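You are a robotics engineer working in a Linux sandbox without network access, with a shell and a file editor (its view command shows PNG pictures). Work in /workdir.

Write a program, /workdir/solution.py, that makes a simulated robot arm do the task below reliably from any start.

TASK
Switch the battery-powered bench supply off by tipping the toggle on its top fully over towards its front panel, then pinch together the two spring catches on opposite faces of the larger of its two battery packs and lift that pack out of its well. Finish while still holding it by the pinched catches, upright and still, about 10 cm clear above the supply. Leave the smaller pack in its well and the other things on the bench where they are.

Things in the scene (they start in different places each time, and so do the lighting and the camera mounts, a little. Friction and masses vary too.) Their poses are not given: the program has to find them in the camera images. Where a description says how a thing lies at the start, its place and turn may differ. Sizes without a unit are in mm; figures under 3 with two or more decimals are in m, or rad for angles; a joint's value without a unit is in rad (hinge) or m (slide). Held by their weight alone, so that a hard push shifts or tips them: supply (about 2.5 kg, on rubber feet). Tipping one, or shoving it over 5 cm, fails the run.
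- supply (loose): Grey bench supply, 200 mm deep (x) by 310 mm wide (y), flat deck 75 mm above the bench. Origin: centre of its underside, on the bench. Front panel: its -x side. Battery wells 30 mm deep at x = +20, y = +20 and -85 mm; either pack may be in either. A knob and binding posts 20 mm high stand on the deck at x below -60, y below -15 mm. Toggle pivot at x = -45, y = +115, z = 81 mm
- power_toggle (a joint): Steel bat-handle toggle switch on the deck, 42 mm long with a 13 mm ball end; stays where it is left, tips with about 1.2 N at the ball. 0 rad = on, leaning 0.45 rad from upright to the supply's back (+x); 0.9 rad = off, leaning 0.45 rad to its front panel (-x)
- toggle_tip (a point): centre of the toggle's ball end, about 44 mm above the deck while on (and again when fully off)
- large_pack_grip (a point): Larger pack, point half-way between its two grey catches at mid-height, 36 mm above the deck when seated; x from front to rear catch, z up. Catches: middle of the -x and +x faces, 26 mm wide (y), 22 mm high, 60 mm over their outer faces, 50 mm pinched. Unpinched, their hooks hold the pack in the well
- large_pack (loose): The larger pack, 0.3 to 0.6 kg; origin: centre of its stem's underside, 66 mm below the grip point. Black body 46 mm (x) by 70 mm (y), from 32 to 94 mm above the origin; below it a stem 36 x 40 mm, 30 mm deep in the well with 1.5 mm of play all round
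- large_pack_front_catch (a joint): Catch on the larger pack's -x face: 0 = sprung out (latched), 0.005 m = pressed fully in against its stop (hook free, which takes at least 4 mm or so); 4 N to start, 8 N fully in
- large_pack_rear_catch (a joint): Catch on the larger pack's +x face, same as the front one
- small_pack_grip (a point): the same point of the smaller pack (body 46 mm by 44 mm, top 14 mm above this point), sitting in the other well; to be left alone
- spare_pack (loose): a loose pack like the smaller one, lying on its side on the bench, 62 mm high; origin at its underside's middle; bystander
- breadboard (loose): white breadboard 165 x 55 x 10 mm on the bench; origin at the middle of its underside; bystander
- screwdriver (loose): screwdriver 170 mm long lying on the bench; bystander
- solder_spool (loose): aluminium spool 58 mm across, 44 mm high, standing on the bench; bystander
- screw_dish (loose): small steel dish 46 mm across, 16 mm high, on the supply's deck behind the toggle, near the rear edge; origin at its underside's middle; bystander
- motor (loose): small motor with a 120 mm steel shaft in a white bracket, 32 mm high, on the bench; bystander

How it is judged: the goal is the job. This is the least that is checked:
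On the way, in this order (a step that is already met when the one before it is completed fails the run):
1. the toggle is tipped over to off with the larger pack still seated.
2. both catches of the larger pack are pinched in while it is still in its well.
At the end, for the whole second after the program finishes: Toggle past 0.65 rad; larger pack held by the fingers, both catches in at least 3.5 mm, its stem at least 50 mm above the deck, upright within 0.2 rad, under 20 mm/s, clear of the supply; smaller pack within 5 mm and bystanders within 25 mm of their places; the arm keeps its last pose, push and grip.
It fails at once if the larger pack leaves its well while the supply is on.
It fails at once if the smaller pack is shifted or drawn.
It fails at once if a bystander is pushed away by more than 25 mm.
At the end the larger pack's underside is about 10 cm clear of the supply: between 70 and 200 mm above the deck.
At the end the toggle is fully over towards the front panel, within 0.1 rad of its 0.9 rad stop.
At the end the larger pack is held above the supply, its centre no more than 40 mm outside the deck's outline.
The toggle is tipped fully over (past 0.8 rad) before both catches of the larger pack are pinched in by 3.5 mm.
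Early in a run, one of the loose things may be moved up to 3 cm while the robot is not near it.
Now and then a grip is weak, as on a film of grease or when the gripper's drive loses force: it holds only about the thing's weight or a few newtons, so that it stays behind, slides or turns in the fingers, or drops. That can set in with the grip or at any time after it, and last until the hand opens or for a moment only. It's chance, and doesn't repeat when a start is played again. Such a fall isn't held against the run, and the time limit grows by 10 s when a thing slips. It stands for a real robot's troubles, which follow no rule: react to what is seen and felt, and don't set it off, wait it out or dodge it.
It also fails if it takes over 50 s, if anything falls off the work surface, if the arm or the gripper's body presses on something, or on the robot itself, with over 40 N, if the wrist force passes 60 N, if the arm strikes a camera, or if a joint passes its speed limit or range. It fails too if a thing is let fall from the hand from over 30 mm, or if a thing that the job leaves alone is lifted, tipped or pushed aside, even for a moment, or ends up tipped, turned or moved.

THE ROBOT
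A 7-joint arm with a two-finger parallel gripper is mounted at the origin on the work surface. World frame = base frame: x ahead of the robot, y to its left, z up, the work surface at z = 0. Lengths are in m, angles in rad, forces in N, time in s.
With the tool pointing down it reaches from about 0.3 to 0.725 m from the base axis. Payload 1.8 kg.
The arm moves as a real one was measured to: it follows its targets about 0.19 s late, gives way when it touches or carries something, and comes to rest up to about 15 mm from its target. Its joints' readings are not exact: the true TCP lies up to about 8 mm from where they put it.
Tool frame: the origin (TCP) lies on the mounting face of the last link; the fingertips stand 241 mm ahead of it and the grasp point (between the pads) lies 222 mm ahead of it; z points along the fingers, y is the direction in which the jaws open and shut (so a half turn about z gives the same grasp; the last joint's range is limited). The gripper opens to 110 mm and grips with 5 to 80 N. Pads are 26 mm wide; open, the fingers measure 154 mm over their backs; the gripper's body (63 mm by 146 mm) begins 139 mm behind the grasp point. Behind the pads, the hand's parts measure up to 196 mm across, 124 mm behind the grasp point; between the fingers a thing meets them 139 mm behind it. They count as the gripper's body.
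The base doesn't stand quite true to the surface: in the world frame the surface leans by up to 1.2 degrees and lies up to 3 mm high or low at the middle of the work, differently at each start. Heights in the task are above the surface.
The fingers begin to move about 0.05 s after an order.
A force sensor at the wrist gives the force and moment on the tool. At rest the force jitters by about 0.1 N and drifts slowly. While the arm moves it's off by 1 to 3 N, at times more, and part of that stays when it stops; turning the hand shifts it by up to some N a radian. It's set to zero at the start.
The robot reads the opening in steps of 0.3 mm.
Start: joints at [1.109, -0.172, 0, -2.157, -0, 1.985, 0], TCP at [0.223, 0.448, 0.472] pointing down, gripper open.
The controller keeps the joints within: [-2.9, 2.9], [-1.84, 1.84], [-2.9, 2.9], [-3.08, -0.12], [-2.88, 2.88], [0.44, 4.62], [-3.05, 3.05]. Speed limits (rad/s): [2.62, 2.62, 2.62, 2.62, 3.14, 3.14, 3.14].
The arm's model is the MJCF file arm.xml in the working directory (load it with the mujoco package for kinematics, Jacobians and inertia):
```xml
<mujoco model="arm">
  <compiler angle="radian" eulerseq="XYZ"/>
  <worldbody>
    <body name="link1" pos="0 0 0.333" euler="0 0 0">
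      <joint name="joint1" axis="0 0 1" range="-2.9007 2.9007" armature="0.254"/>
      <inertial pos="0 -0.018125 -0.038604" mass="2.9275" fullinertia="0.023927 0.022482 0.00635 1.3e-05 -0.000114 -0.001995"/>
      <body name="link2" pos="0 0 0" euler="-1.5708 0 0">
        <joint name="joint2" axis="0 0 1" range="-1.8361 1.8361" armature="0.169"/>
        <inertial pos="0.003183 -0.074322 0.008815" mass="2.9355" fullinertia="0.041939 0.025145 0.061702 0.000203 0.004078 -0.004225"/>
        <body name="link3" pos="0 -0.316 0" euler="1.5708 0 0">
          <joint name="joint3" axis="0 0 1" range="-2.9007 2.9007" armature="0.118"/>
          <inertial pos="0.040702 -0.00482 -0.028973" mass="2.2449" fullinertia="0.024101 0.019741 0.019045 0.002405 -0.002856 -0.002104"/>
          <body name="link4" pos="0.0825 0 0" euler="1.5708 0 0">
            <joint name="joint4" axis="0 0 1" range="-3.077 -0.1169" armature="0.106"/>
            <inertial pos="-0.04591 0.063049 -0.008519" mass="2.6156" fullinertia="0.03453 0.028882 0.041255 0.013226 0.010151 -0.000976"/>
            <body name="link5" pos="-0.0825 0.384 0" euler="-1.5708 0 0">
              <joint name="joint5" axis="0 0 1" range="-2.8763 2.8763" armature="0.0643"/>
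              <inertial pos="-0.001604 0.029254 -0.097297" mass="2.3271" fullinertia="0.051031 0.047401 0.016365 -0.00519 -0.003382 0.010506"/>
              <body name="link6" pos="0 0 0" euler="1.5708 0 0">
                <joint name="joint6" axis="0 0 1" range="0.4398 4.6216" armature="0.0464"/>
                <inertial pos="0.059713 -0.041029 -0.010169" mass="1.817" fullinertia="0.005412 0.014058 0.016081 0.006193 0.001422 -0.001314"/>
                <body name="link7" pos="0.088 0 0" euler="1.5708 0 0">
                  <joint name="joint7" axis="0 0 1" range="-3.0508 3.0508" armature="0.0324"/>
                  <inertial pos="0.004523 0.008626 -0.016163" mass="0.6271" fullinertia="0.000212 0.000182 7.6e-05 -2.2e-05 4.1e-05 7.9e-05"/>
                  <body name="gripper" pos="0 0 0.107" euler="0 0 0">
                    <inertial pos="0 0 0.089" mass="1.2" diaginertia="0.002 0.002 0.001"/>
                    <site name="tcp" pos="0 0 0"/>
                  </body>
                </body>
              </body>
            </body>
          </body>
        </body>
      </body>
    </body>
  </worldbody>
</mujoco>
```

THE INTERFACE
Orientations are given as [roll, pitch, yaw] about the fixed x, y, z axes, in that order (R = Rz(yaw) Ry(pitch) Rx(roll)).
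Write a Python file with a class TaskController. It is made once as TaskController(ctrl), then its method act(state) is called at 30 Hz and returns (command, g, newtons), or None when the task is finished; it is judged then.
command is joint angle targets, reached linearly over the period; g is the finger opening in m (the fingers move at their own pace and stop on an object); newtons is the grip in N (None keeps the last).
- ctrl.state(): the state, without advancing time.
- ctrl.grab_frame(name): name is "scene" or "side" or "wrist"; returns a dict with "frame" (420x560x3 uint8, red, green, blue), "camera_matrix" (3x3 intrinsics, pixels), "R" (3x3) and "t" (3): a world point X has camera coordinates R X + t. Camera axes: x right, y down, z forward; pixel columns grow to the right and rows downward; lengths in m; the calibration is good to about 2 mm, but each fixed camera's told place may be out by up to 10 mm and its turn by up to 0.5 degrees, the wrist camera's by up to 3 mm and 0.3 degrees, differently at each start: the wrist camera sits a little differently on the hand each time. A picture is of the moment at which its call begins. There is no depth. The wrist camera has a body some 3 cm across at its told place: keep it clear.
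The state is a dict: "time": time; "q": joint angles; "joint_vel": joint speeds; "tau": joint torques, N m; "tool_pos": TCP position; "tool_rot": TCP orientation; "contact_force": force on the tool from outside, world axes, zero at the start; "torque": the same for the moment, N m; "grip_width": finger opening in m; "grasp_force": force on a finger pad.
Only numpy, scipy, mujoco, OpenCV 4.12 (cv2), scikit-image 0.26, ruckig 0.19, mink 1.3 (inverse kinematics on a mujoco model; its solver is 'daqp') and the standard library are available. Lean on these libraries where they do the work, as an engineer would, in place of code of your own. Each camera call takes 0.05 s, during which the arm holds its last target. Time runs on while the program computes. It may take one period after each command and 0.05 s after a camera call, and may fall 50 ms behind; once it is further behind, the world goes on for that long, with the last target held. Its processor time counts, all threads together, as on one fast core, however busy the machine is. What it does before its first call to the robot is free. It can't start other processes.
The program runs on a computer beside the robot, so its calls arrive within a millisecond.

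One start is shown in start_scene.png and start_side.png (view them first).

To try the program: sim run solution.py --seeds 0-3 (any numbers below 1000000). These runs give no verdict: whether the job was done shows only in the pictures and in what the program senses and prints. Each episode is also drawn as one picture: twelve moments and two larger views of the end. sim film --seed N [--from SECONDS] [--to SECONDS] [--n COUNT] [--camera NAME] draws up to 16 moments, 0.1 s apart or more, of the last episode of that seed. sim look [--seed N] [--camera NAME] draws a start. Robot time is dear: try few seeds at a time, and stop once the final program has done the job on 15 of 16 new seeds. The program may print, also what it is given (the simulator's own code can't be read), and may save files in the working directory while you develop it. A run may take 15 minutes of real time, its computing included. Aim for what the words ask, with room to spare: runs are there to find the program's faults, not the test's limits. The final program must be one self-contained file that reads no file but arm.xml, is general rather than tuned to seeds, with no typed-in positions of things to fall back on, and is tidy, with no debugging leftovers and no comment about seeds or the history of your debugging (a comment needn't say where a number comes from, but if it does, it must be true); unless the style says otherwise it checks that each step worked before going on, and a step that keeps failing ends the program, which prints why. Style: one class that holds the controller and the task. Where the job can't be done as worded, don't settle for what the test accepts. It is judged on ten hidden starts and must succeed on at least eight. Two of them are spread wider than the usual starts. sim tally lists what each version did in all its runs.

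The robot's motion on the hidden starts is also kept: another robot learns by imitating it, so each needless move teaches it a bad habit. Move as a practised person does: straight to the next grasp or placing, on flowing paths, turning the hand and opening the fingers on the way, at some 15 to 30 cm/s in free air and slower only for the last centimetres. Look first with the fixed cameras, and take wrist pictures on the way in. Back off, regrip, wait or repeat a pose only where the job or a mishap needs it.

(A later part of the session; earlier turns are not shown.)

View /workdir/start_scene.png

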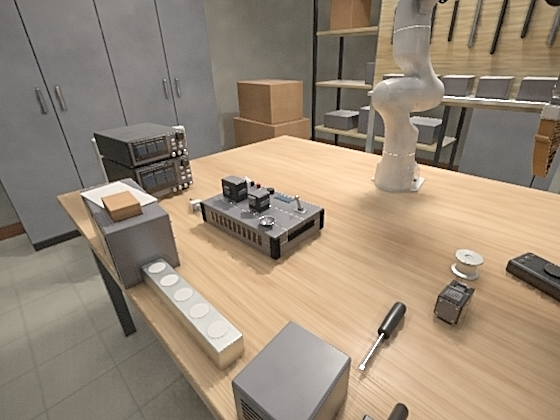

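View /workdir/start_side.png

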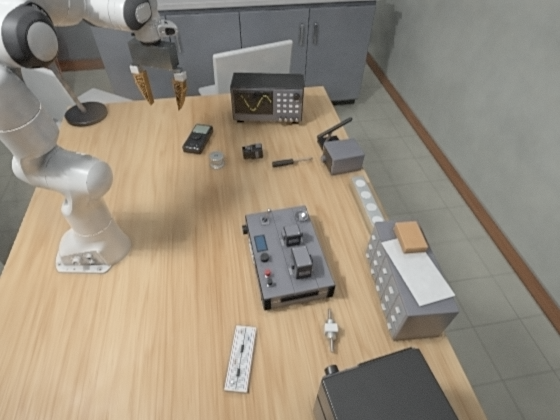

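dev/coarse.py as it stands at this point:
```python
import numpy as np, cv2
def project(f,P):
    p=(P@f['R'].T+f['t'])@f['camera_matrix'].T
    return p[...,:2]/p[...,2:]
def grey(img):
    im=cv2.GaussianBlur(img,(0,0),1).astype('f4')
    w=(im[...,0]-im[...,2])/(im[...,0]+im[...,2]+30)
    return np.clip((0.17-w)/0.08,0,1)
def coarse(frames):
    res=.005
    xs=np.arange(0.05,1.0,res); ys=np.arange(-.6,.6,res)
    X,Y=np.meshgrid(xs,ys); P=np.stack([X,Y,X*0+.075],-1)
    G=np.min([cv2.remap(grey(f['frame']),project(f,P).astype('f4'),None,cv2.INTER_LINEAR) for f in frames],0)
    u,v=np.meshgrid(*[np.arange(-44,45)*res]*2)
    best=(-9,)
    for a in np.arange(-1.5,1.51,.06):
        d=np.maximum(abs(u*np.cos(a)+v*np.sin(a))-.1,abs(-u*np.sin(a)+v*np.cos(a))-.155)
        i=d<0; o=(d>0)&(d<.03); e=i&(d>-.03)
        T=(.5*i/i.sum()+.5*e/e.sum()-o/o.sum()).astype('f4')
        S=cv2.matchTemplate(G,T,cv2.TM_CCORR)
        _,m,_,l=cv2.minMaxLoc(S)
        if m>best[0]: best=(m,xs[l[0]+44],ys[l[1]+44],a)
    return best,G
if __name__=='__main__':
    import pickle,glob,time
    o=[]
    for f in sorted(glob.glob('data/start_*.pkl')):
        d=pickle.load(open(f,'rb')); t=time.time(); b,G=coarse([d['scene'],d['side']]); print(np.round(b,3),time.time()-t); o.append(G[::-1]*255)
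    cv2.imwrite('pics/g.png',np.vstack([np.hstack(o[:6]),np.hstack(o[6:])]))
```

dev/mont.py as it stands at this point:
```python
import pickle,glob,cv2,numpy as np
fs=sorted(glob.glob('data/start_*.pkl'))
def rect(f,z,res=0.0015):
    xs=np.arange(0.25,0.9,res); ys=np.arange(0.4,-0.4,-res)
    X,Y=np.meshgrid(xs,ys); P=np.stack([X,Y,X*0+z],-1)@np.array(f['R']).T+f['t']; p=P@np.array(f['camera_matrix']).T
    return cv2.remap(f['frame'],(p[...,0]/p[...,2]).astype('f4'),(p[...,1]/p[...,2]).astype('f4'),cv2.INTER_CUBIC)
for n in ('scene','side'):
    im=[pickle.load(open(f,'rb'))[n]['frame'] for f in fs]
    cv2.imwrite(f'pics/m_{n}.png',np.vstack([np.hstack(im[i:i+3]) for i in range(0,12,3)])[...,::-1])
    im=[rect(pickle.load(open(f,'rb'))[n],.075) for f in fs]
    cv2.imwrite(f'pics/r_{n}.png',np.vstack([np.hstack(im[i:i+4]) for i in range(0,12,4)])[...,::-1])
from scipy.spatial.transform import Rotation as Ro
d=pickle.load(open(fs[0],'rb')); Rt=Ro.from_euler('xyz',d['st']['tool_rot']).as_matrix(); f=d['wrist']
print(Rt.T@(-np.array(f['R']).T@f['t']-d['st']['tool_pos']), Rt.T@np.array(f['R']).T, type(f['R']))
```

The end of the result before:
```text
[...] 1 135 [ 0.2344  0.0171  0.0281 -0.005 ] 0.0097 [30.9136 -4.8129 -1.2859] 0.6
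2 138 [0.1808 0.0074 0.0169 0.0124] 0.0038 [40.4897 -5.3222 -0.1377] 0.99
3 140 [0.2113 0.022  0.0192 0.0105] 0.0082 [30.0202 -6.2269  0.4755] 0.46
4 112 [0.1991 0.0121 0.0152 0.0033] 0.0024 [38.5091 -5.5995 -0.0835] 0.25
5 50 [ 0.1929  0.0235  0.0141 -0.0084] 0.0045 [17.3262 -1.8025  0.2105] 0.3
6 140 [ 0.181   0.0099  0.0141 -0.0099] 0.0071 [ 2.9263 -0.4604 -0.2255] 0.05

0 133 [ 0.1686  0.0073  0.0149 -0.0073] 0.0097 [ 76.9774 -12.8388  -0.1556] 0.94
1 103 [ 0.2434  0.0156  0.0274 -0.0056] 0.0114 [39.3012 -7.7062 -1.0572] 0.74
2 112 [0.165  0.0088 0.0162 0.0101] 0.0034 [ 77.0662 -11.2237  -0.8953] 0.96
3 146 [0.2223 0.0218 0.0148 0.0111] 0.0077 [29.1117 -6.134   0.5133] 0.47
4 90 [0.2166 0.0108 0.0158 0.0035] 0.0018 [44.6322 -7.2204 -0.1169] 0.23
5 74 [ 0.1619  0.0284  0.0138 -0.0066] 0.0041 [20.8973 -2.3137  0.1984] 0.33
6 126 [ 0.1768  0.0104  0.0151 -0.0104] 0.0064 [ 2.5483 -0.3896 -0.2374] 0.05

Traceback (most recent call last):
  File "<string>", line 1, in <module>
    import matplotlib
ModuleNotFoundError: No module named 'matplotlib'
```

```bash
cd /workdir; cat > dev/meas.py <<'E'
import pickle,glob,cv2,numpy as np
from scipy.optimize import least_squares
from scipy.spatial.transform import Rotation as Ro
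import sys; sys.path.insert(0,'dev')
from coarse import project
D=[pickle.load(open(f,'rb')) for f in sorted(glob.glob('data/fly_*'))]
out=[]
for d,c in ((D[2],[(171,719-630),(528,718-630),(505,1195-630),(217,1190-630)]),(D[3],[(1024-840,746-630),(1378-840,746-630),(1355-840,1211-630),(1071-840,1210-630)])):
    f=d['fr'][5][1]; c=(np.array(c)+.5)/1.5-.5
    M=np.array([[-.1,.155,.075],[.1,.155,.075],[.1,-.155,.075],[-.1,-.155,.075]])
    W=lambda p,M: Ro.from_euler('xyz',p[3:]).apply(M.reshape(-1,3)).reshape(M.shape)+p[:3]
    r=least_squares(lambda p:(project(f,W(p,M))-c).ravel(),[*d['c'][:2],0,0,0,d['c'][2]]); print(r.x,r.fun.round(1),d['c'])
    for z in (.075,.139):
      X,Y=np.meshgrid(np.arange(-.11,.11,.00033333),np.arange(.165,-.165,-.00033333))
      im=cv2.remap(f['frame'],project(f,W(r.x,np.stack([X,Y,X*0+z],-1))).astype('f4'),None,cv2.INTER_CUBIC)
      out.append(im)
cv2.imwrite('pics/rect.png',np.hstack([out[0],out[2],out[3]])[...,::-1])
E
python dev/meas.py
```

View /workdir/pics/rect.png

```text
[ 0.61724964 -0.06660676  0.00210882 -0.00620236 -0.02741805  0.04806915] [ 0.  -0.7 -0.3  0.2 -0.5  0.2  0.8  0.3] (np.float64(0.6199999999999998), np.float64(-0.054999999999999494), np.float64(0.060000000000001386))
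[ 0.63329351 -0.04227507  0.00237932  0.00164326 -0.01712335 -0.24944419] [ 0.   0.1  0.1 -0.2 -0.2 -0.   0.1  0.1] (np.float64(0.6349999999999998), np.float64(-0.014999999999999458), np.float64(-0.23999999999999888))
```

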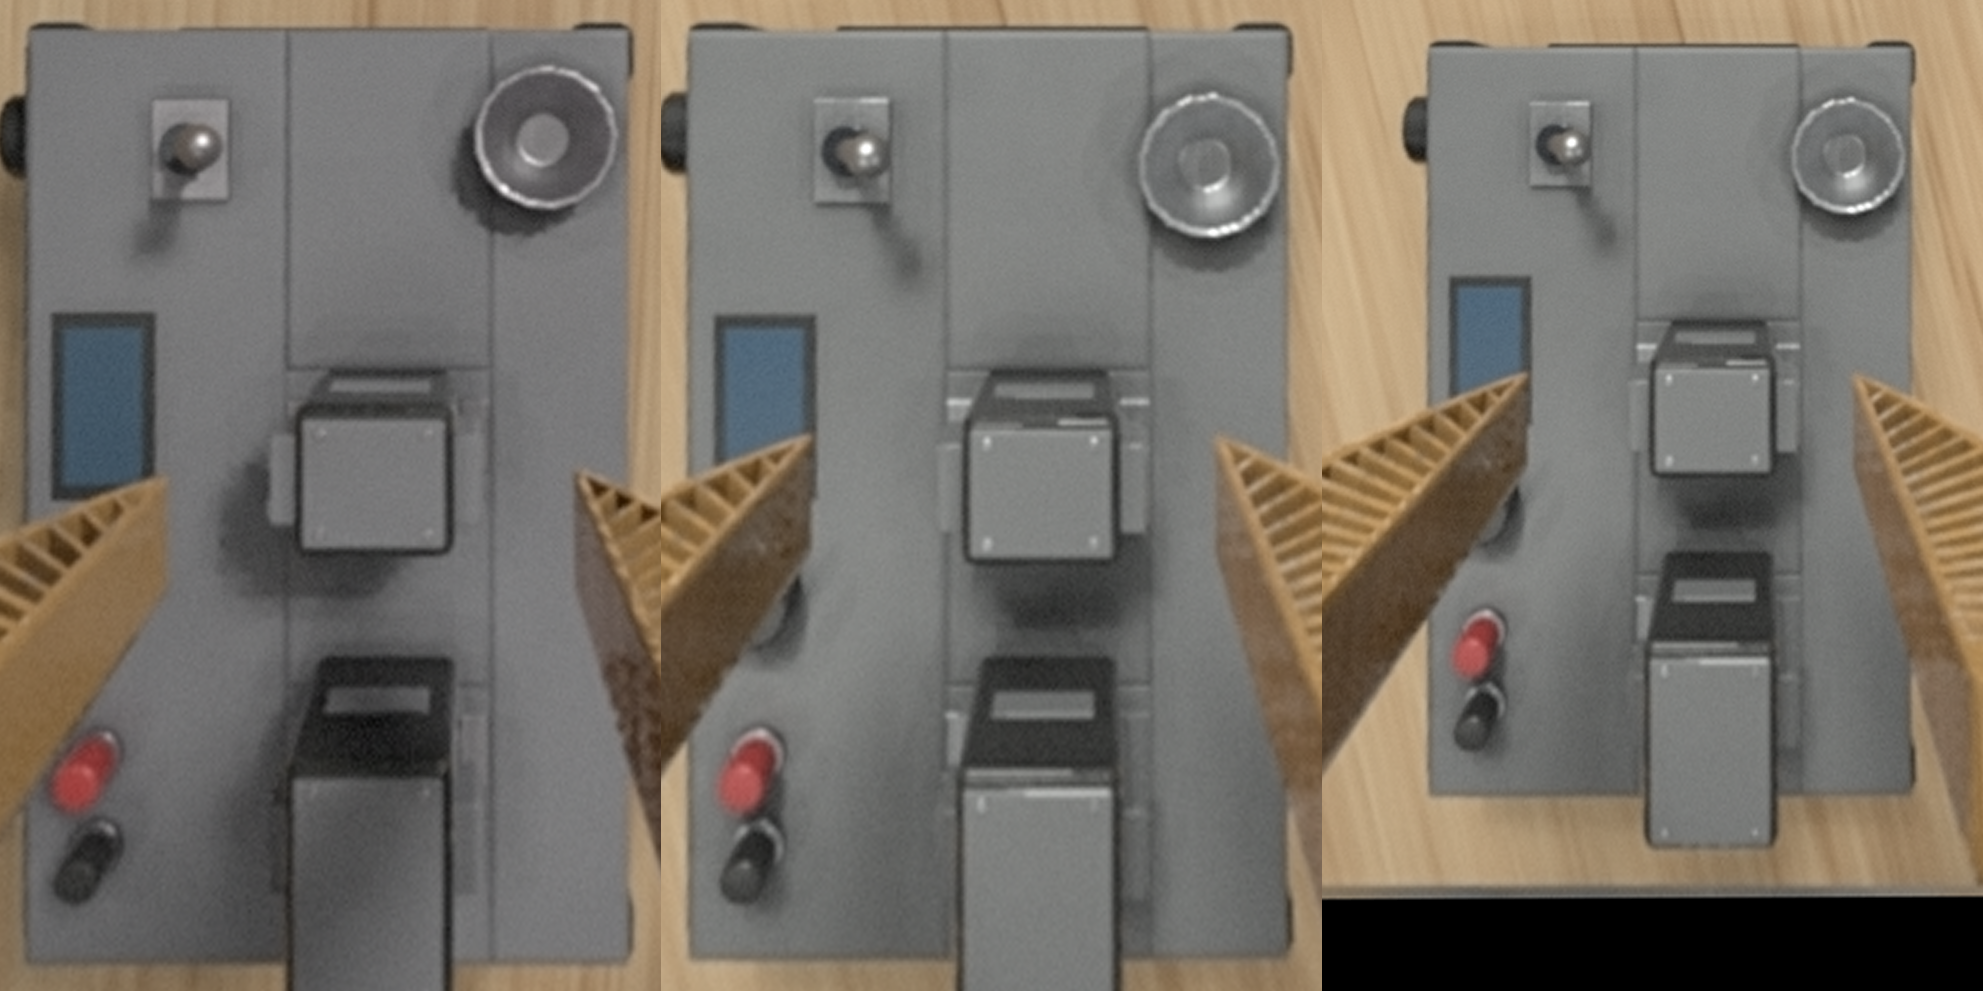

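```bash
cd /workdir; cat > dev/per.py <<'E'
import cv2, numpy as np
from scipy.optimize import least_squares
DECK_Z=.075; DECK_SIZE=(.2,.31); WELLS=np.array([[.02,.02],[.02,-.085]])
GRIP_Z=DECK_Z+.036
LARGE_BODY=(.046,.070,.028); SMALL_BODY=(.046,.044,.014); BODY_BELOW=.034
GRASP_DEPTH=.222
class P:
    @staticmethod
    def rotation(v): return cv2.Rodrigues(np.asarray(v,float))[0]
    def place(self,pose,pts): return pts@self.rotation(pose[3:]).T+pose[:3]
    @staticmethod
    def project(frame,pts):
        p=(pts@frame['R'].T+frame['t'])@frame['camera_matrix'].T
        return p[...,:2]/np.maximum(p[...,2:],1e-3)
    @staticmethod
    def sample(img,uv,border=cv2.BORDER_CONSTANT): return cv2.remap(img,uv.astype(np.float32),None,cv2.INTER_LINEAR,borderMode=border)
    @staticmethod
    def outline(centre,size,contrast,step):
        rows=[]
        for axis in (0,1):
            n=max(int(size[1-axis]/step),2)
            for side in (-1,1):
                for along in (np.arange(n)+.5)/n-.5:
                    row=np.r_[centre,0,0,0,contrast]
                    row[axis]+=side*size[axis]/2; row[1-axis]+=along*(size[1-axis]-.004)
                    row[4-axis]=side*(1 if axis==0 else -1)
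                    rows.append(row)
        return np.array(rows)
    def __init__(self):
        self.marks=np.vstack([self.outline((0,0,DECK_Z),DECK_SIZE,0,.008),
            self.outline((-.075,.03,DECK_Z+.001),(.034,.06),-1,.004),
            self.outline((-.045,.115,DECK_Z+.001),(.026,.034),0,.006)])
    def lid(self,body,grip=(0,0,0)):
        return self.outline(np.add(grip,(0,0,body[2])),np.subtract(body[:2],.004),1,.005)
    def lids(self,w):
        return np.vstack([self.lid(LARGE_BODY,(*WELLS[w],GRIP_Z)),self.lid(SMALL_BODY,(*WELLS[1-w],GRIP_Z))])
    def prep(self,frame,st=None):
        frame=dict(frame)
        frame['image']=cv2.GaussianBlur(frame['frame'].astype(np.float32),(0,0),.7)
        clear=np.zeros(frame['image'].shape[:2],np.uint8); clear[4:-4,4:-4]=1
        if st is not None:
            from scipy.spatial.transform import Rotation
            R=Rotation.from_euler('xyz',st['tool_rot']).as_matrix(); h=st['grip_width']/2
            for side in (-1,1):
                pts=np.array([(x*a,side*(h+y),z) for a in (-1,1) for x,y,z in ((.015,-.003,.244),(.015,.006,.244),(.019,-.003,.13),(.022,.045,.13),(.025,.045,.09),(.025,-.003,.09))])
                cv2.fillConvexPoly(clear,cv2.convexHull(self.project(frame,pts@R.T+st['tool_pos']).astype(np.int32)),0)
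            clear[388:]=0
        frame['clear']=clear.astype(np.float32)
        return frame
    def search(self,frame,pose,reach,turn):
        cell=.002; n=int(reach/cell); half=n+int(.18/cell)
        ax=np.arange(-half,half+1)*cell
        corners=np.array([[0,0],[1,0],[1,1],[0,1]])*2*half
        H=cv2.getPerspectiveTransform(np.float32(corners),np.float32(self.project(frame,self.place(pose,np.c_[(corners-half)*cell,np.full(4,DECK_Z)]))))
        top,clear=[cv2.warpPerspective(frame[k],H,(2*half+1,)*2,flags=cv2.INTER_LINEAR|cv2.WARP_INVERSE_MAP) for k in ('image','clear')]
        clear=cv2.erode(clear,np.ones((3,3)))>.99
        g=[np.sqrt(cv2.transform(cv2.Sobel(top,-1,1-a,a,scale=1/8)**2,np.full((1,3),1/3))) for a in (0,1)]
        ev=[cv2.blur(clear*(np.tanh(np.maximum(g[a]-g[1-a],0)/6)-.15),(2,2) if 0 else (1,1)).astype(np.float32) for a in (0,1)]
        best=(-np.inf,)
        across=(self.marks[:,3]!=0).astype(int)
        for yaw in np.arange(-turn,turn+.001,.025):
            c=np.rint(self.marks[:,:2]@self.rotation((0,0,yaw))[:2,:2].T/cell).astype(int)+half-n
            votes=sum(ev[a][j:j+2*n+1,i:i+2*n+1] for a,(i,j) in zip(across,c))
            _,v,_,at=cv2.minMaxLoc(votes)
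            if v>best[0]: best=(v,at,yaw)
        _,at,yaw=best
        return np.r_[self.place(pose,np.r_[(np.array(at)-n)*cell,0]),pose[3:]+(0,0,yaw)]
    def edges(self,frame,model,pose,radius):
        uv=self.project(frame,self.place(pose,model[:,:3]))
        t=self.project(frame,self.place(pose,model[:,:3]+.001*model[:,3:6]))-uv
        nrm=np.c_[t[:,1],-t[:,0]]/np.linalg.norm(t,axis=1,keepdims=True)
        steps=np.arange(-radius-1,radius+1.01,.5)
        line=uv[:,None]+steps[:,None]*nrm[:,None]
        seen=self.sample(frame['clear'],line).min(1)>.99
        pr=self.sample(frame['image'],line)
        g=(pr[:,4:]-pr[:,:-4])/2
        s=np.where(model[:,6:]==0,np.sqrt((g**2).mean(2)),model[:,6:]*g.mean(2))
        steps=steps[2:-2]
        k=np.argmax(s*(1-.4*(steps/radius)**2),1); r=np.arange(len(k))
        found=seen&(s[r,k]>3)&(abs(steps[k])<radius)
        k=np.clip(k,1,len(steps)-2)
        a,b,c=s[r,k-1],s[r,k],s[r,k+1]
        off=steps[k]+.5*np.clip((c-a)/np.maximum(2*(2*b-a-c),1e-3),-1,1)
        return uv+off[:,None]*nrm,nrm,off,found,seen
    def refine(self,frame,model,pose,prior,spread,radii=(5,3,2)):
        for radius in radii:
            at,nrm,off,found,seen=self.edges(frame,model,pose,radius)
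            pts,at,nrm=model[found,:3],at[found],nrm[found]
            def res(p):
                e=((self.project(frame,self.place(p,pts))-at)*nrm).sum(1)
                return np.r_[np.sign(e)*np.sqrt(np.log1p((e/.7)**2))*.7,(p-prior)/spread]
            pose=least_squares(res,pose,method='lm',x_scale=spread,ftol=1e-3,max_nfev=60).x
        at,nrm,off,found,seen=self.edges(frame,model,pose,2)
        return pose,(found&(abs(off)<1)).sum(),seen.sum()
    def which(self,frame,pose):
        lum=frame['image'].mean(2); sc=[]
        eye=self.rotation(pose[3:]).T@(-frame['R'].T@frame['t']-pose[:3])
        ims=[]
        for w in (0,1):
            im=np.zeros(lum.shape,np.float32)
            for body,well in sorted(((LARGE_BODY,WELLS[w]),(SMALL_BODY,WELLS[1-w])),key=lambda b:-np.linalg.norm(b[1]-eye[:2])):
                sq=np.array([[-1,-1],[1,-1],[1,1],[-1,1]])/2
                box=np.vstack([np.c_[well+sq*body[:2],np.full(4,GRIP_Z+z)] for z in (-BODY_BELOW,body[2])])
                lid=np.c_[well+sq*np.subtract(body[:2],.004),np.full(4,GRIP_Z+body[2])]
                for pts,v in ((box,1),(lid,0)):
                    cv2.fillConvexPoly(im,cv2.convexHull(np.int32(self.project(frame,self.place(pose,pts))*16)),v,shift=4)
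            ims.append(im)
        a,b=[(ims[w]>ims[1-w])&(frame['clear']>0) for w in (0,1)]
        if min(a.sum(),b.sum())<10: return 0
        return np.log(lum[b].mean()/lum[a].mean())
    def draw(self,frame,model,pose,z=2):
        im=cv2.resize((frame['frame']*(.6+.4*frame['clear'][...,None])).astype('u1'),None,fx=z,fy=z,interpolation=cv2.INTER_CUBIC)
        at,nrm,off,found,seen=self.edges(frame,model,pose,2)
        for u,f in zip(self.project(frame,self.place(pose,model[:,:3])),found&(abs(off)<1)):
            cv2.circle(im,tuple(np.int32((u+.5)*z)),1,(0,255,0) if f else (255,0,0),-1)
        return im
if __name__=='__main__':
    import pickle,glob,time
    from coarse import coarse
    np.set_printoptions(precision=4,suppress=True,linewidth=200)
    p=P(); ims=[]
    for f in sorted(glob.glob('data/start_*.pkl')):
        d=pickle.load(open(f,'rb')); (m,x,y,a),_=coarse([d['scene'],d['side']]); s=''
        for n in ('side','scene'):
            t=time.time(); fr=p.prep(d[n]); po=p.search(fr,np.array([x,y,0,0,0,a]),.04,.1)
            po,g,k=p.refine(fr,p.marks,po,po,np.array([.02,.02,.002,.005,.005,.05]),(3,2))
            s+=f'{po[[0,1,5]]} {g}/{k} w={p.which(fr,po):.2f} {time.time()-t:.3f} | '
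            u=p.project(fr,po[:3]+[0,0,.05]).astype(int)*2
            ims.append(p.draw(fr,p.marks,po)[u[1]-140:u[1]+140,u[0]-170:u[0]+170])
        print(np.round([x,y,a],3),s)
    cv2.imwrite('pics/a.png',np.vstack([np.hstack(ims[i:i+6]) for i in range(0,24,6)])[...,::-1])
    ims=[]
    for f in sorted(glob.glob('data/fly_*')):
        d=pickle.load(open(f,'rb')); x,y,a=d['c']
        for st,fr in d['fr'][1:]:
            t=time.time(); fr=p.prep(fr,st); po=p.search(fr,np.array([x,y,0,0,0,a]),.055,.125); t1=time.time()
            pr=po*[1,1,0,0,0,1]; sp=np.array([.02,.02,.006,.012,.012,.05])
            po,g,k=p.refine(fr,p.marks,po,pr,sp); t2=time.time()
            ls=[(lambda e:((e[3]&(abs(e[2])<1.5)).sum(),e[4].sum()))(p.edges(fr,p.lids(w),po,3)) for w in (0,1)]
            print(po,p.place(po,np.array([-.045,.115,.12])),g,k,round(p.which(fr,po),2),np.ravel(ls),round(t1-t,3),round(t2-t1,3))
            ims.append(p.draw(fr,np.vstack([p.marks,p.lids(1)]),po,1))
        print()
    cv2.imwrite('pics/b.png',np.vstack([np.hstack([ims[i*6+j] for j in (1,3,4)]) for i in range(4)])[...,::-1])
E
OMP_NUM_THREADS=1 python dev/per.py
```

View /workdir/pics/a.png

View /workdir/pics/b.png

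```text
[0.595 0.02  0.24 ] [0.5906 0.0049 0.2569] 163/190 w=-0.33 0.018 | [0.5988 0.022  0.2761] 137/190 w=-0.48 0.018 | 
[ 0.62  -0.055  0.06 ] [ 0.6154 -0.0642  0.0436] 158/190 w=-0.33 0.018 | [ 0.616  -0.0544  0.0489] 154/190 w=-0.33 0.018 | 
[ 0.635 -0.015 -0.24 ] [ 0.6379 -0.0267 -0.2355] 155/190 w=-0.49 0.016 | [ 0.6346 -0.0208 -0.2245] 105/190 w=-0.11 0.017 | 
[ 0.595 -0.07  -0.3  ] [ 0.5915 -0.0779 -0.3031] 160/190 w=-0.51 0.017 | [ 0.5878 -0.0832 -0.2813] 157/190 w=-0.17 0.017 | 
[0.54  0.035 0.   ] [ 0.5417  0.0407 -0.0396] 144/190 w=0.40 0.017 | [ 0.5401  0.0385 -0.0189] 144/190 w=0.58 0.017 | 
[ 0.525  0.02  -0.12 ] [ 0.5201  0.007  -0.1342] 142/190 w=0.29 0.018 | [ 0.5247  0.0007 -0.1161] 135/190 w=0.52 0.017 | 
[ 0.665  0.055 -0.06 ] [ 0.6635  0.0595 -0.0745] 137/190 w=0.37 0.017 | [ 0.6605  0.0532 -0.0626] 158/190 w=0.59 0.018 | 
[ 0.61 -0.04  0.06] [ 0.6053 -0.0413  0.0359] 170/190 w=0.21 0.017 | [ 0.6037 -0.044   0.0317] 159/190 w=0.53 0.017 | 
[0.555 0.135 0.18 ] [0.5526 0.123  0.1642] 146/190 w=0.26 0.017 | [0.5637 0.1396 0.1561] 124/190 w=0.62 0.017 | 
[ 0.65  -0.065  0.18 ] [ 0.6471 -0.072   0.1714] 180/190 w=0.13 0.017 | [ 0.6536 -0.0672  0.1688] 138/190 w=0.47 0.018 | 
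[ 0.565 -0.11  -0.18 ] [ 0.5554 -0.1179 -0.2285] 154/190 w=-0.29 0.017 | [ 0.5594 -0.1238 -0.2024] 153/190 w=-0.25 0.018 | 
[ 0.535  0.1   -0.3  ] [ 0.5308  0.0975 -0.2894] 136/190 w=0.31 0.017 | [ 0.5289  0.0924 -0.2793] 157/190 w=0.63 0.017 | 
[ 0.5549  0.0426  0.0073  0.0007  0.0004 -0.0171] [0.5119 0.1582 0.1274] 34 50 0 [0 0 0 0] 0.011 0.007
[ 0.5543  0.0402  0.006  -0.0115  0.0125 -0.0205] [0.5131 0.1575 0.1252] 103 135 0 [0 0 0 0] 0.009 0.007
[ 0.554   0.0396  0.0052 -0.0114  0.0132 -0.0216] [0.5131 0.1569 0.1245] 106 138 0 [2 2 0 0] 0.009 0.007
[ 0.5539  0.0411  0.0056 -0.0168  0.0095 -0.0165] [0.5119 0.1588 0.124 ] 98 129 0 [0 0 0 0] 0.01 0.008
[ 0.5536  0.0378  0.003  -0.0224 -0.004  -0.0204] [0.5105 0.1564 0.1202] 118 151 0.28 [30 72 16 72] 0.009 0.008
[ 0.5514  0.0365  0.001  -0.0086  0.0082 -0.0219] [0.5099 0.1535 0.1204] 90 108 0.32 [33 72  8 72] 0.01 0.006

[ 0.583   0.036   0.0015  0.0012 -0.001   0.2414] [0.5118 0.1368 0.1215] 28 49 0 [0 0 0 0] 0.01 0.008
[ 0.5928  0.0103  0.0064 -0.0211  0.0153  0.2776] [0.5195 0.1113 0.125 ] 79 121 0 [0 0 0 0] 0.01 0.007
[ 0.5928  0.008   0.004  -0.0145  0.0113  0.2755] [0.5193 0.1084 0.1231] 85 132 -0.64 [ 2 12  9  9] 0.009 0.006
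[ 0.5926  0.0093  0.004  -0.0235  0.011   0.284 ] [0.5181 0.1101 0.1221] 72 123 -0.42 [0 9 8 8] 0.009 0.007
[ 0.5909  0.0062  0.0028 -0.0197  0.0061  0.2729] [0.517  0.1072 0.1211] 89 141 -0.21 [30 72 30 64] 0.009 0.007
[ 0.589   0.0053 -0.0008 -0.0172  0.012   0.2581] [0.5172 0.1073 0.118 ] 73 109 -0.17 [18 72 34 72] 0.009 0.006

[ 0.5846 -0.029  -0.0001 -0.0002 -0.0005 -0.0038] [0.54   0.0862 0.1198] 12 27 0 [0 0 0 0] 0.01 0.006
[ 0.5798 -0.0662 -0.0012 -0.0011  0.0006  0.0944] [0.5243 0.0441 0.1187] 25 87 0 [0 0 0 0] 0.009 0.006
[ 0.6167 -0.064   0.0042 -0.0023 -0.0014  0.0481] [0.566  0.049  0.1238] 103 131 -0.51 [ 0 16  8 11] 0.009 0.005
[ 0.6168 -0.0622  0.0038 -0.003  -0.0057  0.0524] [0.5652 0.0506 0.1232] 89 124 -0.35 [0 8 7 7] 0.009 0.01
[ 0.6167 -0.0666  0.003  -0.0211 -0.0234  0.0485] [0.5634 0.0485 0.1194] 117 142 -0.32 [ 8 72 28 64] 0.009 0.009
[ 0.6147 -0.0677 -0.0005 -0.0034 -0.0053  0.0475] [0.5636 0.0455 0.1189] 88 108 -0.25 [ 0 72 17 72] 0.01 0.006

[ 0.6437 -0.0382  0.0028  0.0001 -0.0013 -0.2012] [0.6225 0.0834 0.1228] 17 27 0 [0 0 0 0] 0.01 0.006
[ 0.6356 -0.0365  0.006   0.0035 -0.0022 -0.2517] [0.6204 0.0857 0.1263] 31 45 0 [0 0 0 0] 0.011 0.008
[ 0.6324 -0.0399  0.0065 -0.0029  0.0111 -0.2488] [0.6185 0.0829 0.1265] 79 128 -0.92 [ 0 16  5 11] 0.01 0.008
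[ 0.6334 -0.0401  0.004   0.0019 -0.0095 -0.2423] [0.6161 0.0823 0.1239] 90 121 0 [0 4 5 5] 0.01 0.008
[ 0.6316 -0.0408  0.0032 -0.0017  0.0116 -0.2455] [0.6173 0.0817 0.1233] 81 108 -0.27 [21 72 20 58] 0.01 0.008
[ 0.6307 -0.041  -0.0004  0.0104  0.0085 -0.2479] [0.6161 0.0802 0.121 ] 80 109 -0.24 [ 6 72 24 72] 0.01 0.01
```

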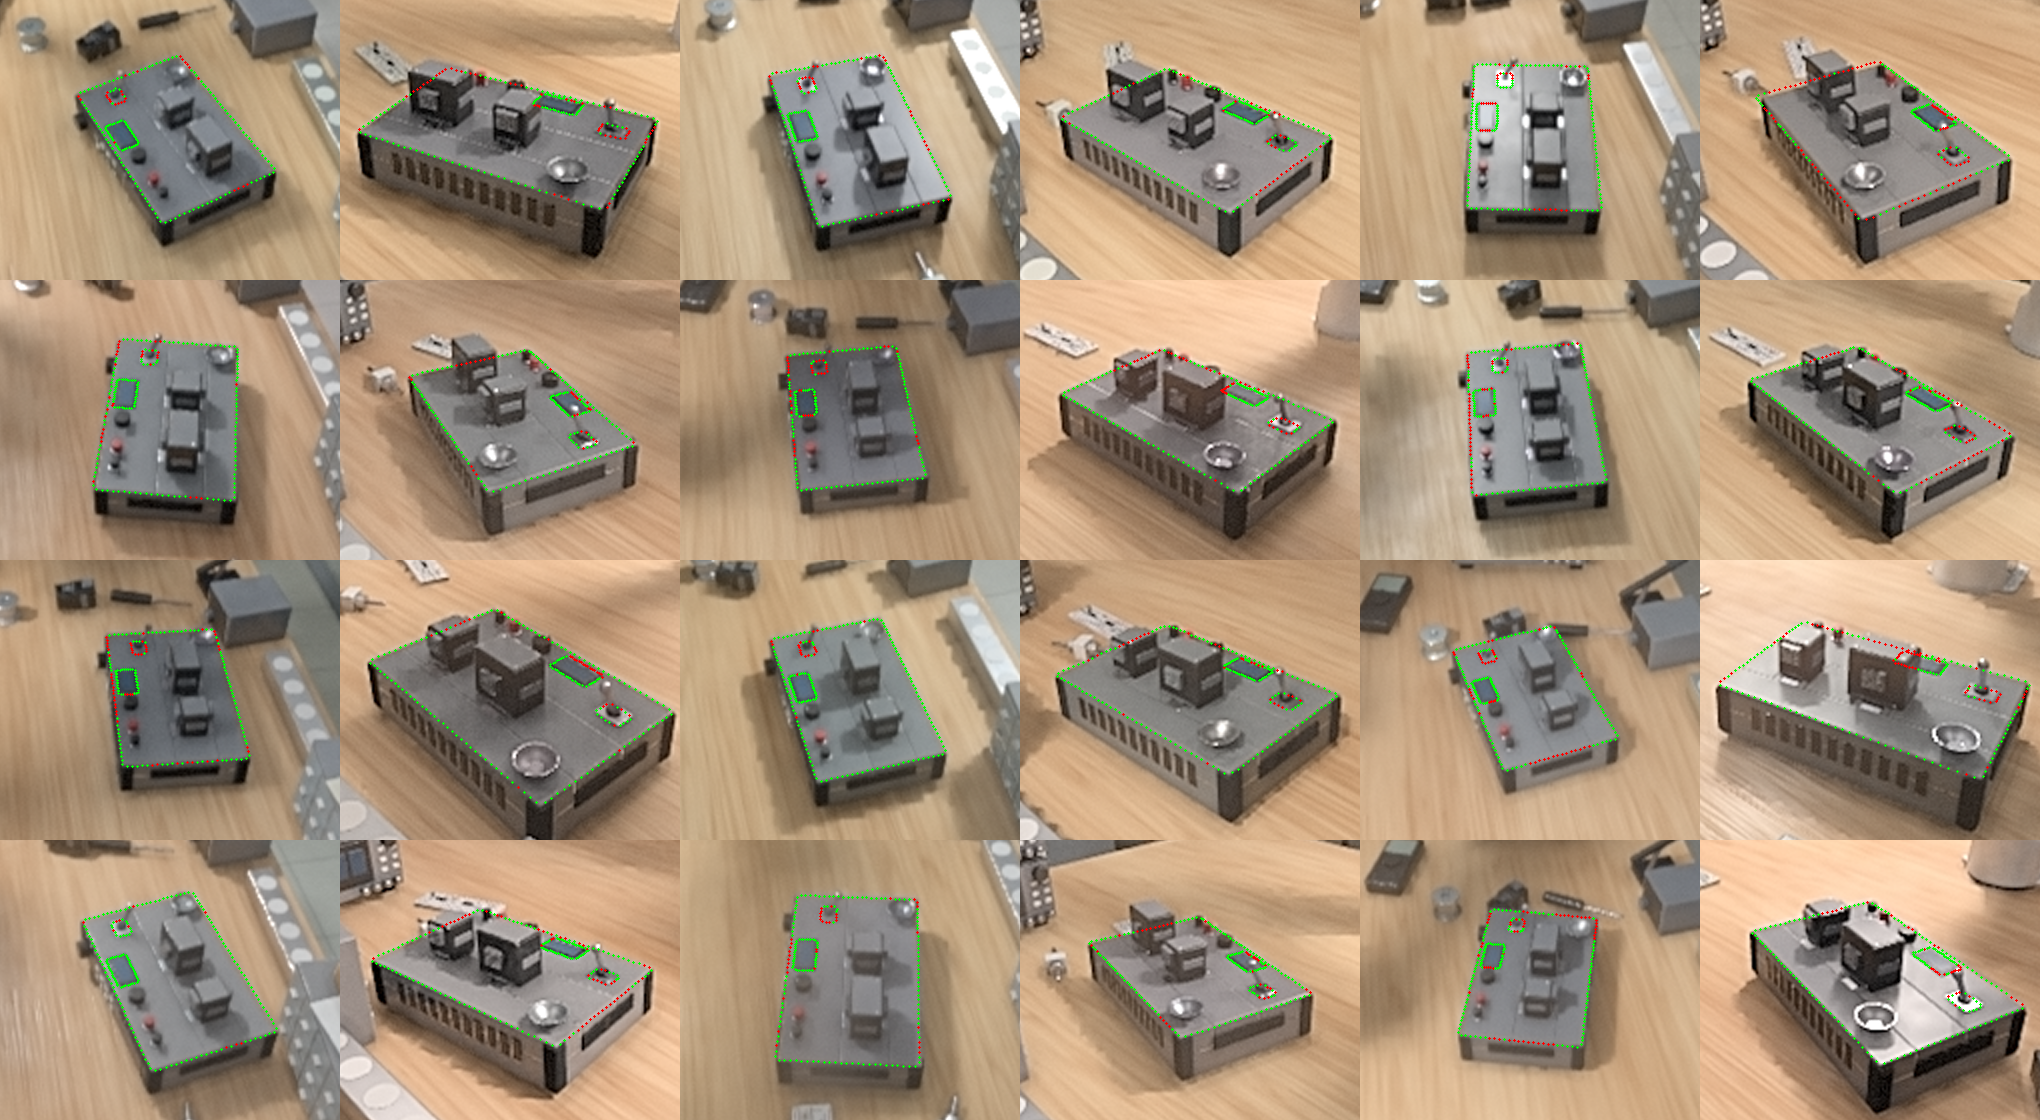

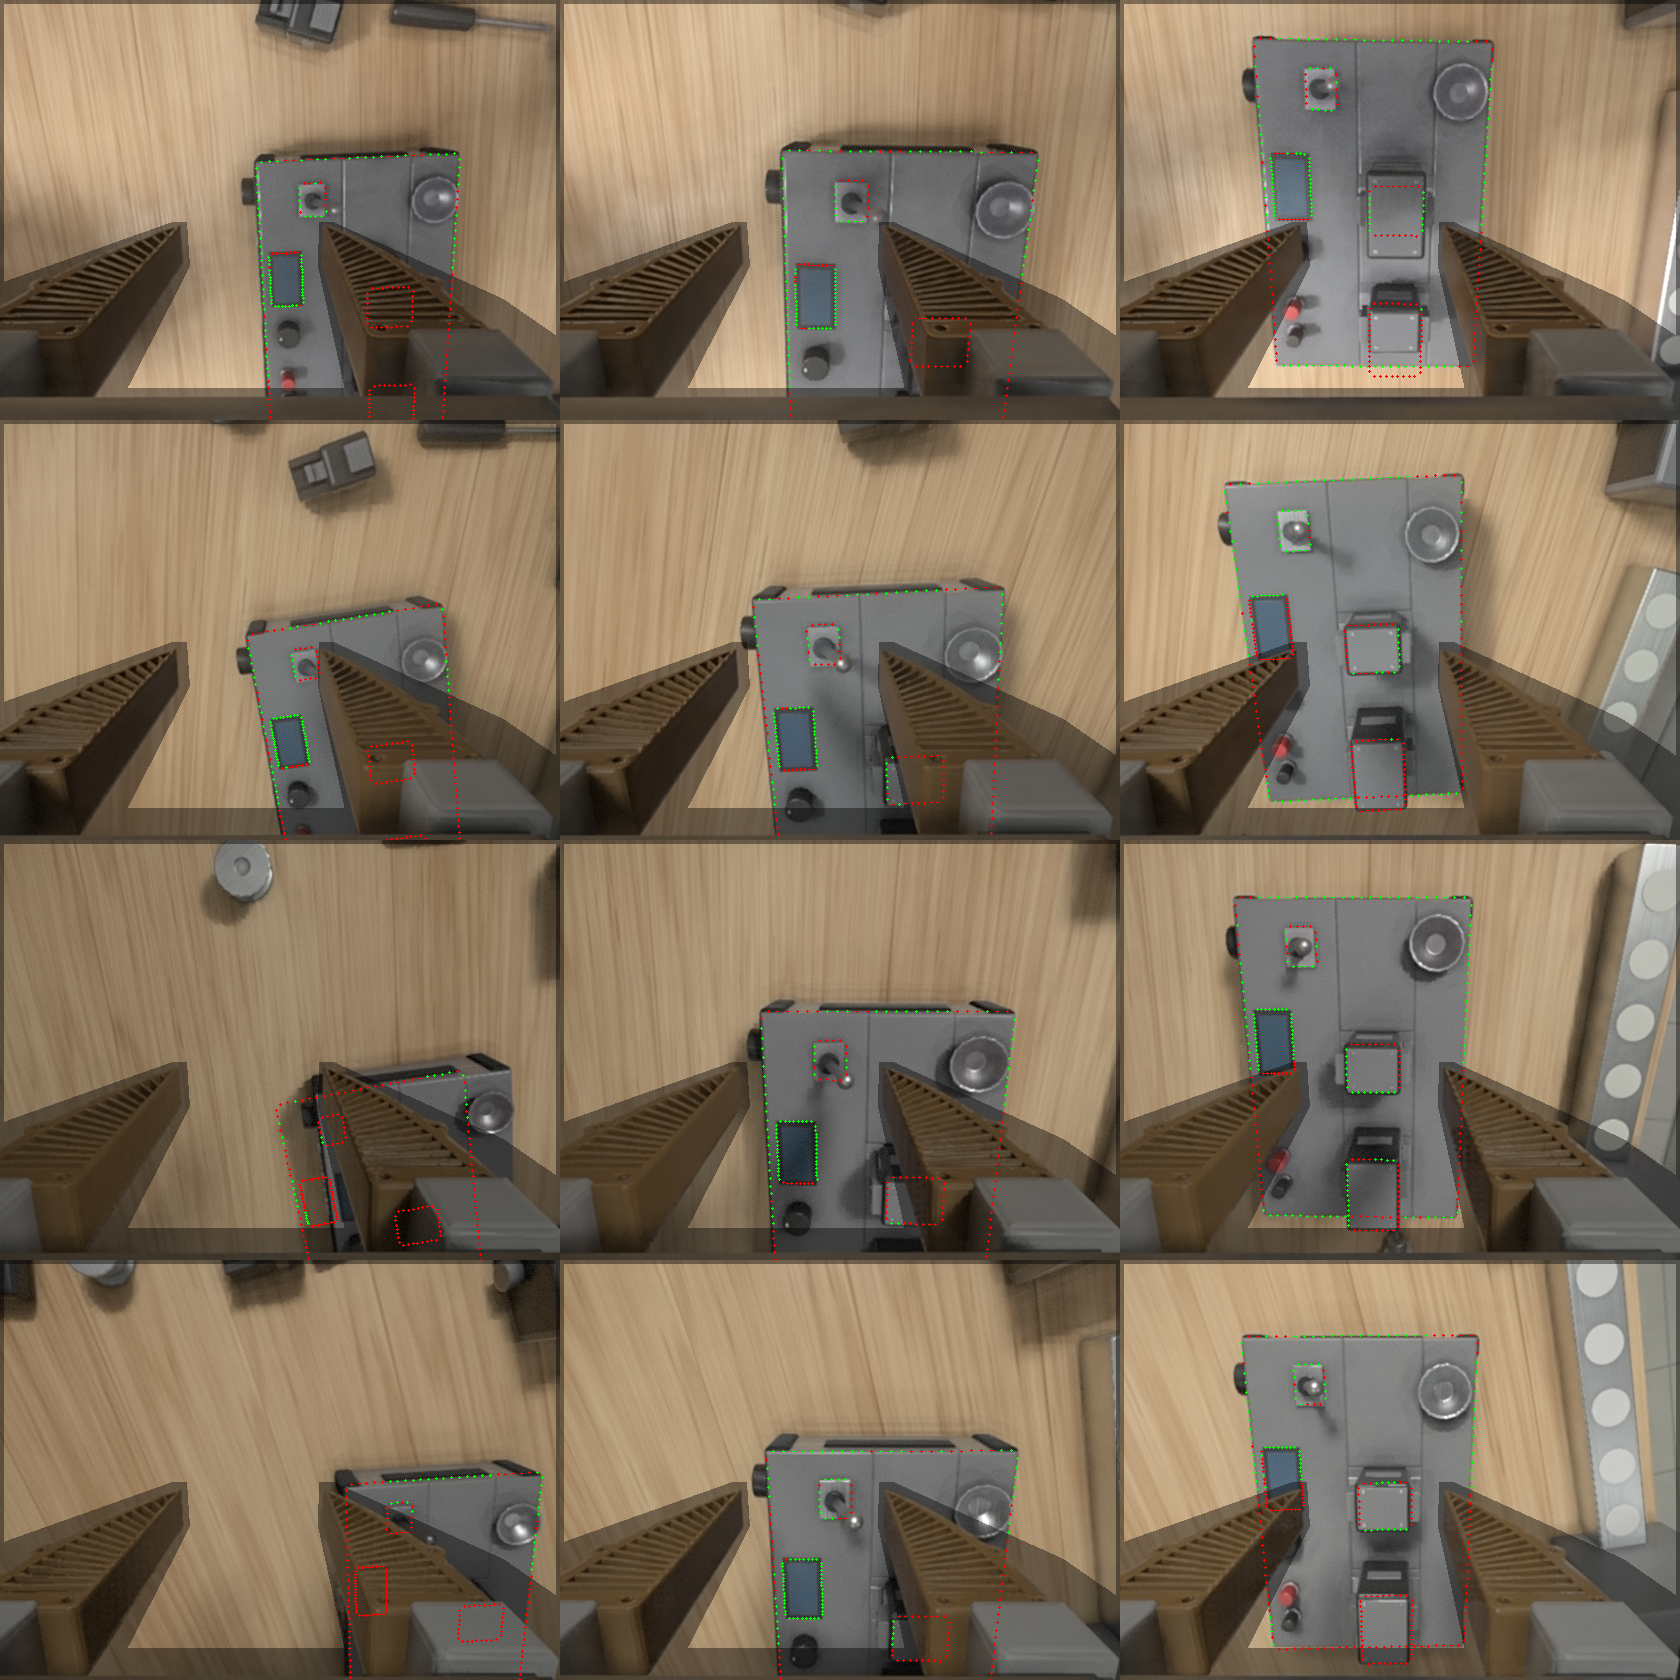

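```bash
cd /workdir; python - <<'E'
s=open('dev/per.py').read()
s=s.replace("""        k=np.argmax(s*(1-.4*(steps/radius)**2),1); r=np.arange(len(k))
        found=seen&(s[r,k]>3)&(abs(steps[k])<radius)
""","""        peak=np.zeros(s.shape,bool)
        peak[:,1:-1]=(s[:,1:-1]>=s[:,:-2])&(s[:,1:-1]>s[:,2:])
        peak&=s>np.maximum(3,.35*s.max(1,keepdims=True))
        k=np.argmax(peak,1); r=np.arange(len(k))
        found=seen&peak.any(1)
""").replace("steps=np.arange(-radius-1,radius+1.01,.5)","steps=np.arange(-radius-1.5,radius+1.51,.5)").replace("nrm=np.c_[t[:,1],-t[:,0]]","nrm=np.c_[-t[:,1],t[:,0]]").replace("model[:,6:]*g.mean(2)","-model[:,6:]*g.mean(2)")
open('dev/per.py','w').write(s)
E
cat > dev/resid.py <<'E'
from per import *
import pickle,glob
np.set_printoptions(precision=4,suppress=True,linewidth=200)
p=P()
for f,w in zip(sorted(glob.glob('data/fly_*')),(0,1,1,1)):
    d=pickle.load(open(f,'rb')); x,y,a=d['c']
    for st,fr in d['fr'][3:]:
        fr=p.prep(fr,st); po=p.search(fr,np.array([x,y,0,0,0,a]),.055,.125)
        pr=po*[1,1,0,0,0,1]; sp=np.array([.02,.02,.006,.012,.012,.05])
        po,g,k=p.refine(fr,p.marks,po,pr,sp)
        M=np.vstack([p.marks,p.lids(w)])
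        at,nrm,off,found,seen=p.edges(fr,M,po,4)
        grp=np.r_[0,np.cumsum((M[1:,3:6]!=M[:-1,3:6]).any(1))]
        o=[np.median(off[found&(grp==i)]) if (found&(grp==i)).sum()>2 else np.nan for i in range(grp.max()+1)]
        print(po,g,k,' | '.join(' '.join('%4.1f'%v for v in o[i:i+4]) for i in range(0,20,4)))
    print()
E
python dev/resid.py
```

```text
[ 0.5537  0.0393 -0.0009 -0.0087  0.0102 -0.0234] 106 138  0.4 -0.0  nan  0.1 | -0.3  0.6  3.1  0.0 |  0.8 -0.9  1.1 -1.7 |  nan  nan  nan  nan |  nan  nan  nan  nan
[ 0.5533  0.0416  0.0012 -0.0071  0.0117 -0.0172] 99 129  0.4 -0.1  nan -0.1 | -0.3  0.5  3.4  0.1 |  0.1 -0.8  1.5 -2.6 |  nan  nan  nan  nan |  nan  nan  nan  nan
[ 0.5516  0.0361 -0.0003 -0.0413  0.0078 -0.0289] 105 150  0.2 -0.7  0.1 -0.2 |  0.1  0.7  nan  0.3 | -1.1 -2.0 -0.4  0.3 | -0.2 -1.2  1.3  nan | -1.6 -0.5 -0.3  nan
[ 0.5496  0.0351 -0.0029 -0.0209  0.0138 -0.023 ] 95 108 -0.3 -0.2  0.3  nan |  0.4  0.8 -0.5  nan |  nan  nan  nan  nan | -0.2 -1.5  nan  1.4 | -0.5 -1.2 -2.2 -2.3

[ 0.5927  0.0068  0.0018 -0.02    0.0132  0.2736] 105 132 -0.0 -0.7  nan  0.8 | -0.1  0.1  1.8  0.1 | -0.3 -1.1 -1.4 -1.6 |  nan  nan  nan  nan | -0.2  nan  nan  nan
[ 0.5924  0.0089  0.0031 -0.0235  0.012   0.2809] 89 123  0.1 -0.4  nan  0.4 | -0.1 -0.0  1.8  0.2 | -0.5 -0.9  1.5 -2.5 |  nan  nan  nan  nan |  0.1  nan  nan  nan
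[ 0.591   0.0053  0.0014 -0.0251  0.0044  0.2726] 88 141  1.1 -0.5  0.1 -0.7 | -0.7  1.1  nan  0.0 |  0.1 -1.1 -0.4  0.3 | -1.8 -1.0  nan  1.3 | -1.8 -0.5 -0.6  nan
[ 0.589   0.0052 -0.0012 -0.0207  0.0114  0.2585] 80 109  0.8 -0.2 -0.1  nan |  0.0  0.8  2.9  0.2 |  nan  nan  nan  nan | -3.2  0.6 -0.4 -1.6 | -1.3 -1.0 -2.4 -2.9

[ 0.6168 -0.0641  0.0041 -0.0043 -0.0042  0.0492] 101 131 -0.1 -0.1  nan  0.0 | -0.1 -0.1  1.7  0.4 | -2.9 -2.1  1.3 -2.4 |  nan  nan  nan  nan |  1.3  nan -0.2  nan
[ 0.617  -0.0628  0.0049 -0.0092 -0.0041  0.0546] 86 124 -0.2 -0.3  nan  0.1 | -0.1 -0.4  1.1  1.1 | -3.2 -2.7  1.2 -2.5 |  nan  nan  nan  nan |  1.9  nan  nan  nan
[ 0.6158 -0.0668  0.0017 -0.0177 -0.0068  0.0491] 104 142 -0.4  0.1  0.2 -0.4 |  0.2 -0.0  nan  0.8 | -2.8 -2.8 -0.2 -1.2 |  1.5 -4.0  nan  0.0 |  1.3 -3.5 -0.2 -4.0
[ 0.6147 -0.0677 -0.0005 -0.0036 -0.006   0.0477] 93 108 -0.4 -0.0 -1.0  nan |  0.5  0.1 -0.0  3.2 |  nan  nan  nan  nan |  1.9 -4.1 -2.1 -1.6 |  1.4 -3.7  nan  0.1

[ 0.6319 -0.0438  0.0002 -0.0095  0.0053 -0.2454] 93 127 -0.1 -0.3  nan  1.8 | -0.0 -0.0  0.5  0.5 | -0.4 -1.1 -1.1 -2.1 |  nan  nan  nan  nan |  0.2  nan  0.6  nan
[ 0.632  -0.0421  0.0014 -0.0092  0.0005 -0.2419] 96 120 -0.0  2.5  nan -1.2 | -0.1  0.0  0.2  0.6 | -0.2 -1.5  0.2 -2.7 |  nan  nan  nan  nan |  0.0  nan  nan  nan
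[ 0.6313 -0.0421  0.0015 -0.0018  0.0039 -0.249 ] 88 107  1.0  0.1  nan -0.4 | -0.7  0.5  nan  0.5 | -0.3 -2.1 -0.2 -1.8 |  0.7 -3.3  nan -3.4 |  0.5 -3.0 -1.0 -3.0
[ 0.6288 -0.0418 -0.0036 -0.0062  0.013  -0.254 ] 83 109  0.7 -0.0  0.0  nan | -0.3  0.4  2.8  0.0 |  nan  nan  nan  nan |  0.0 -2.2  1.9 -2.2 |  0.6 -2.5 -0.5 -2.9
```

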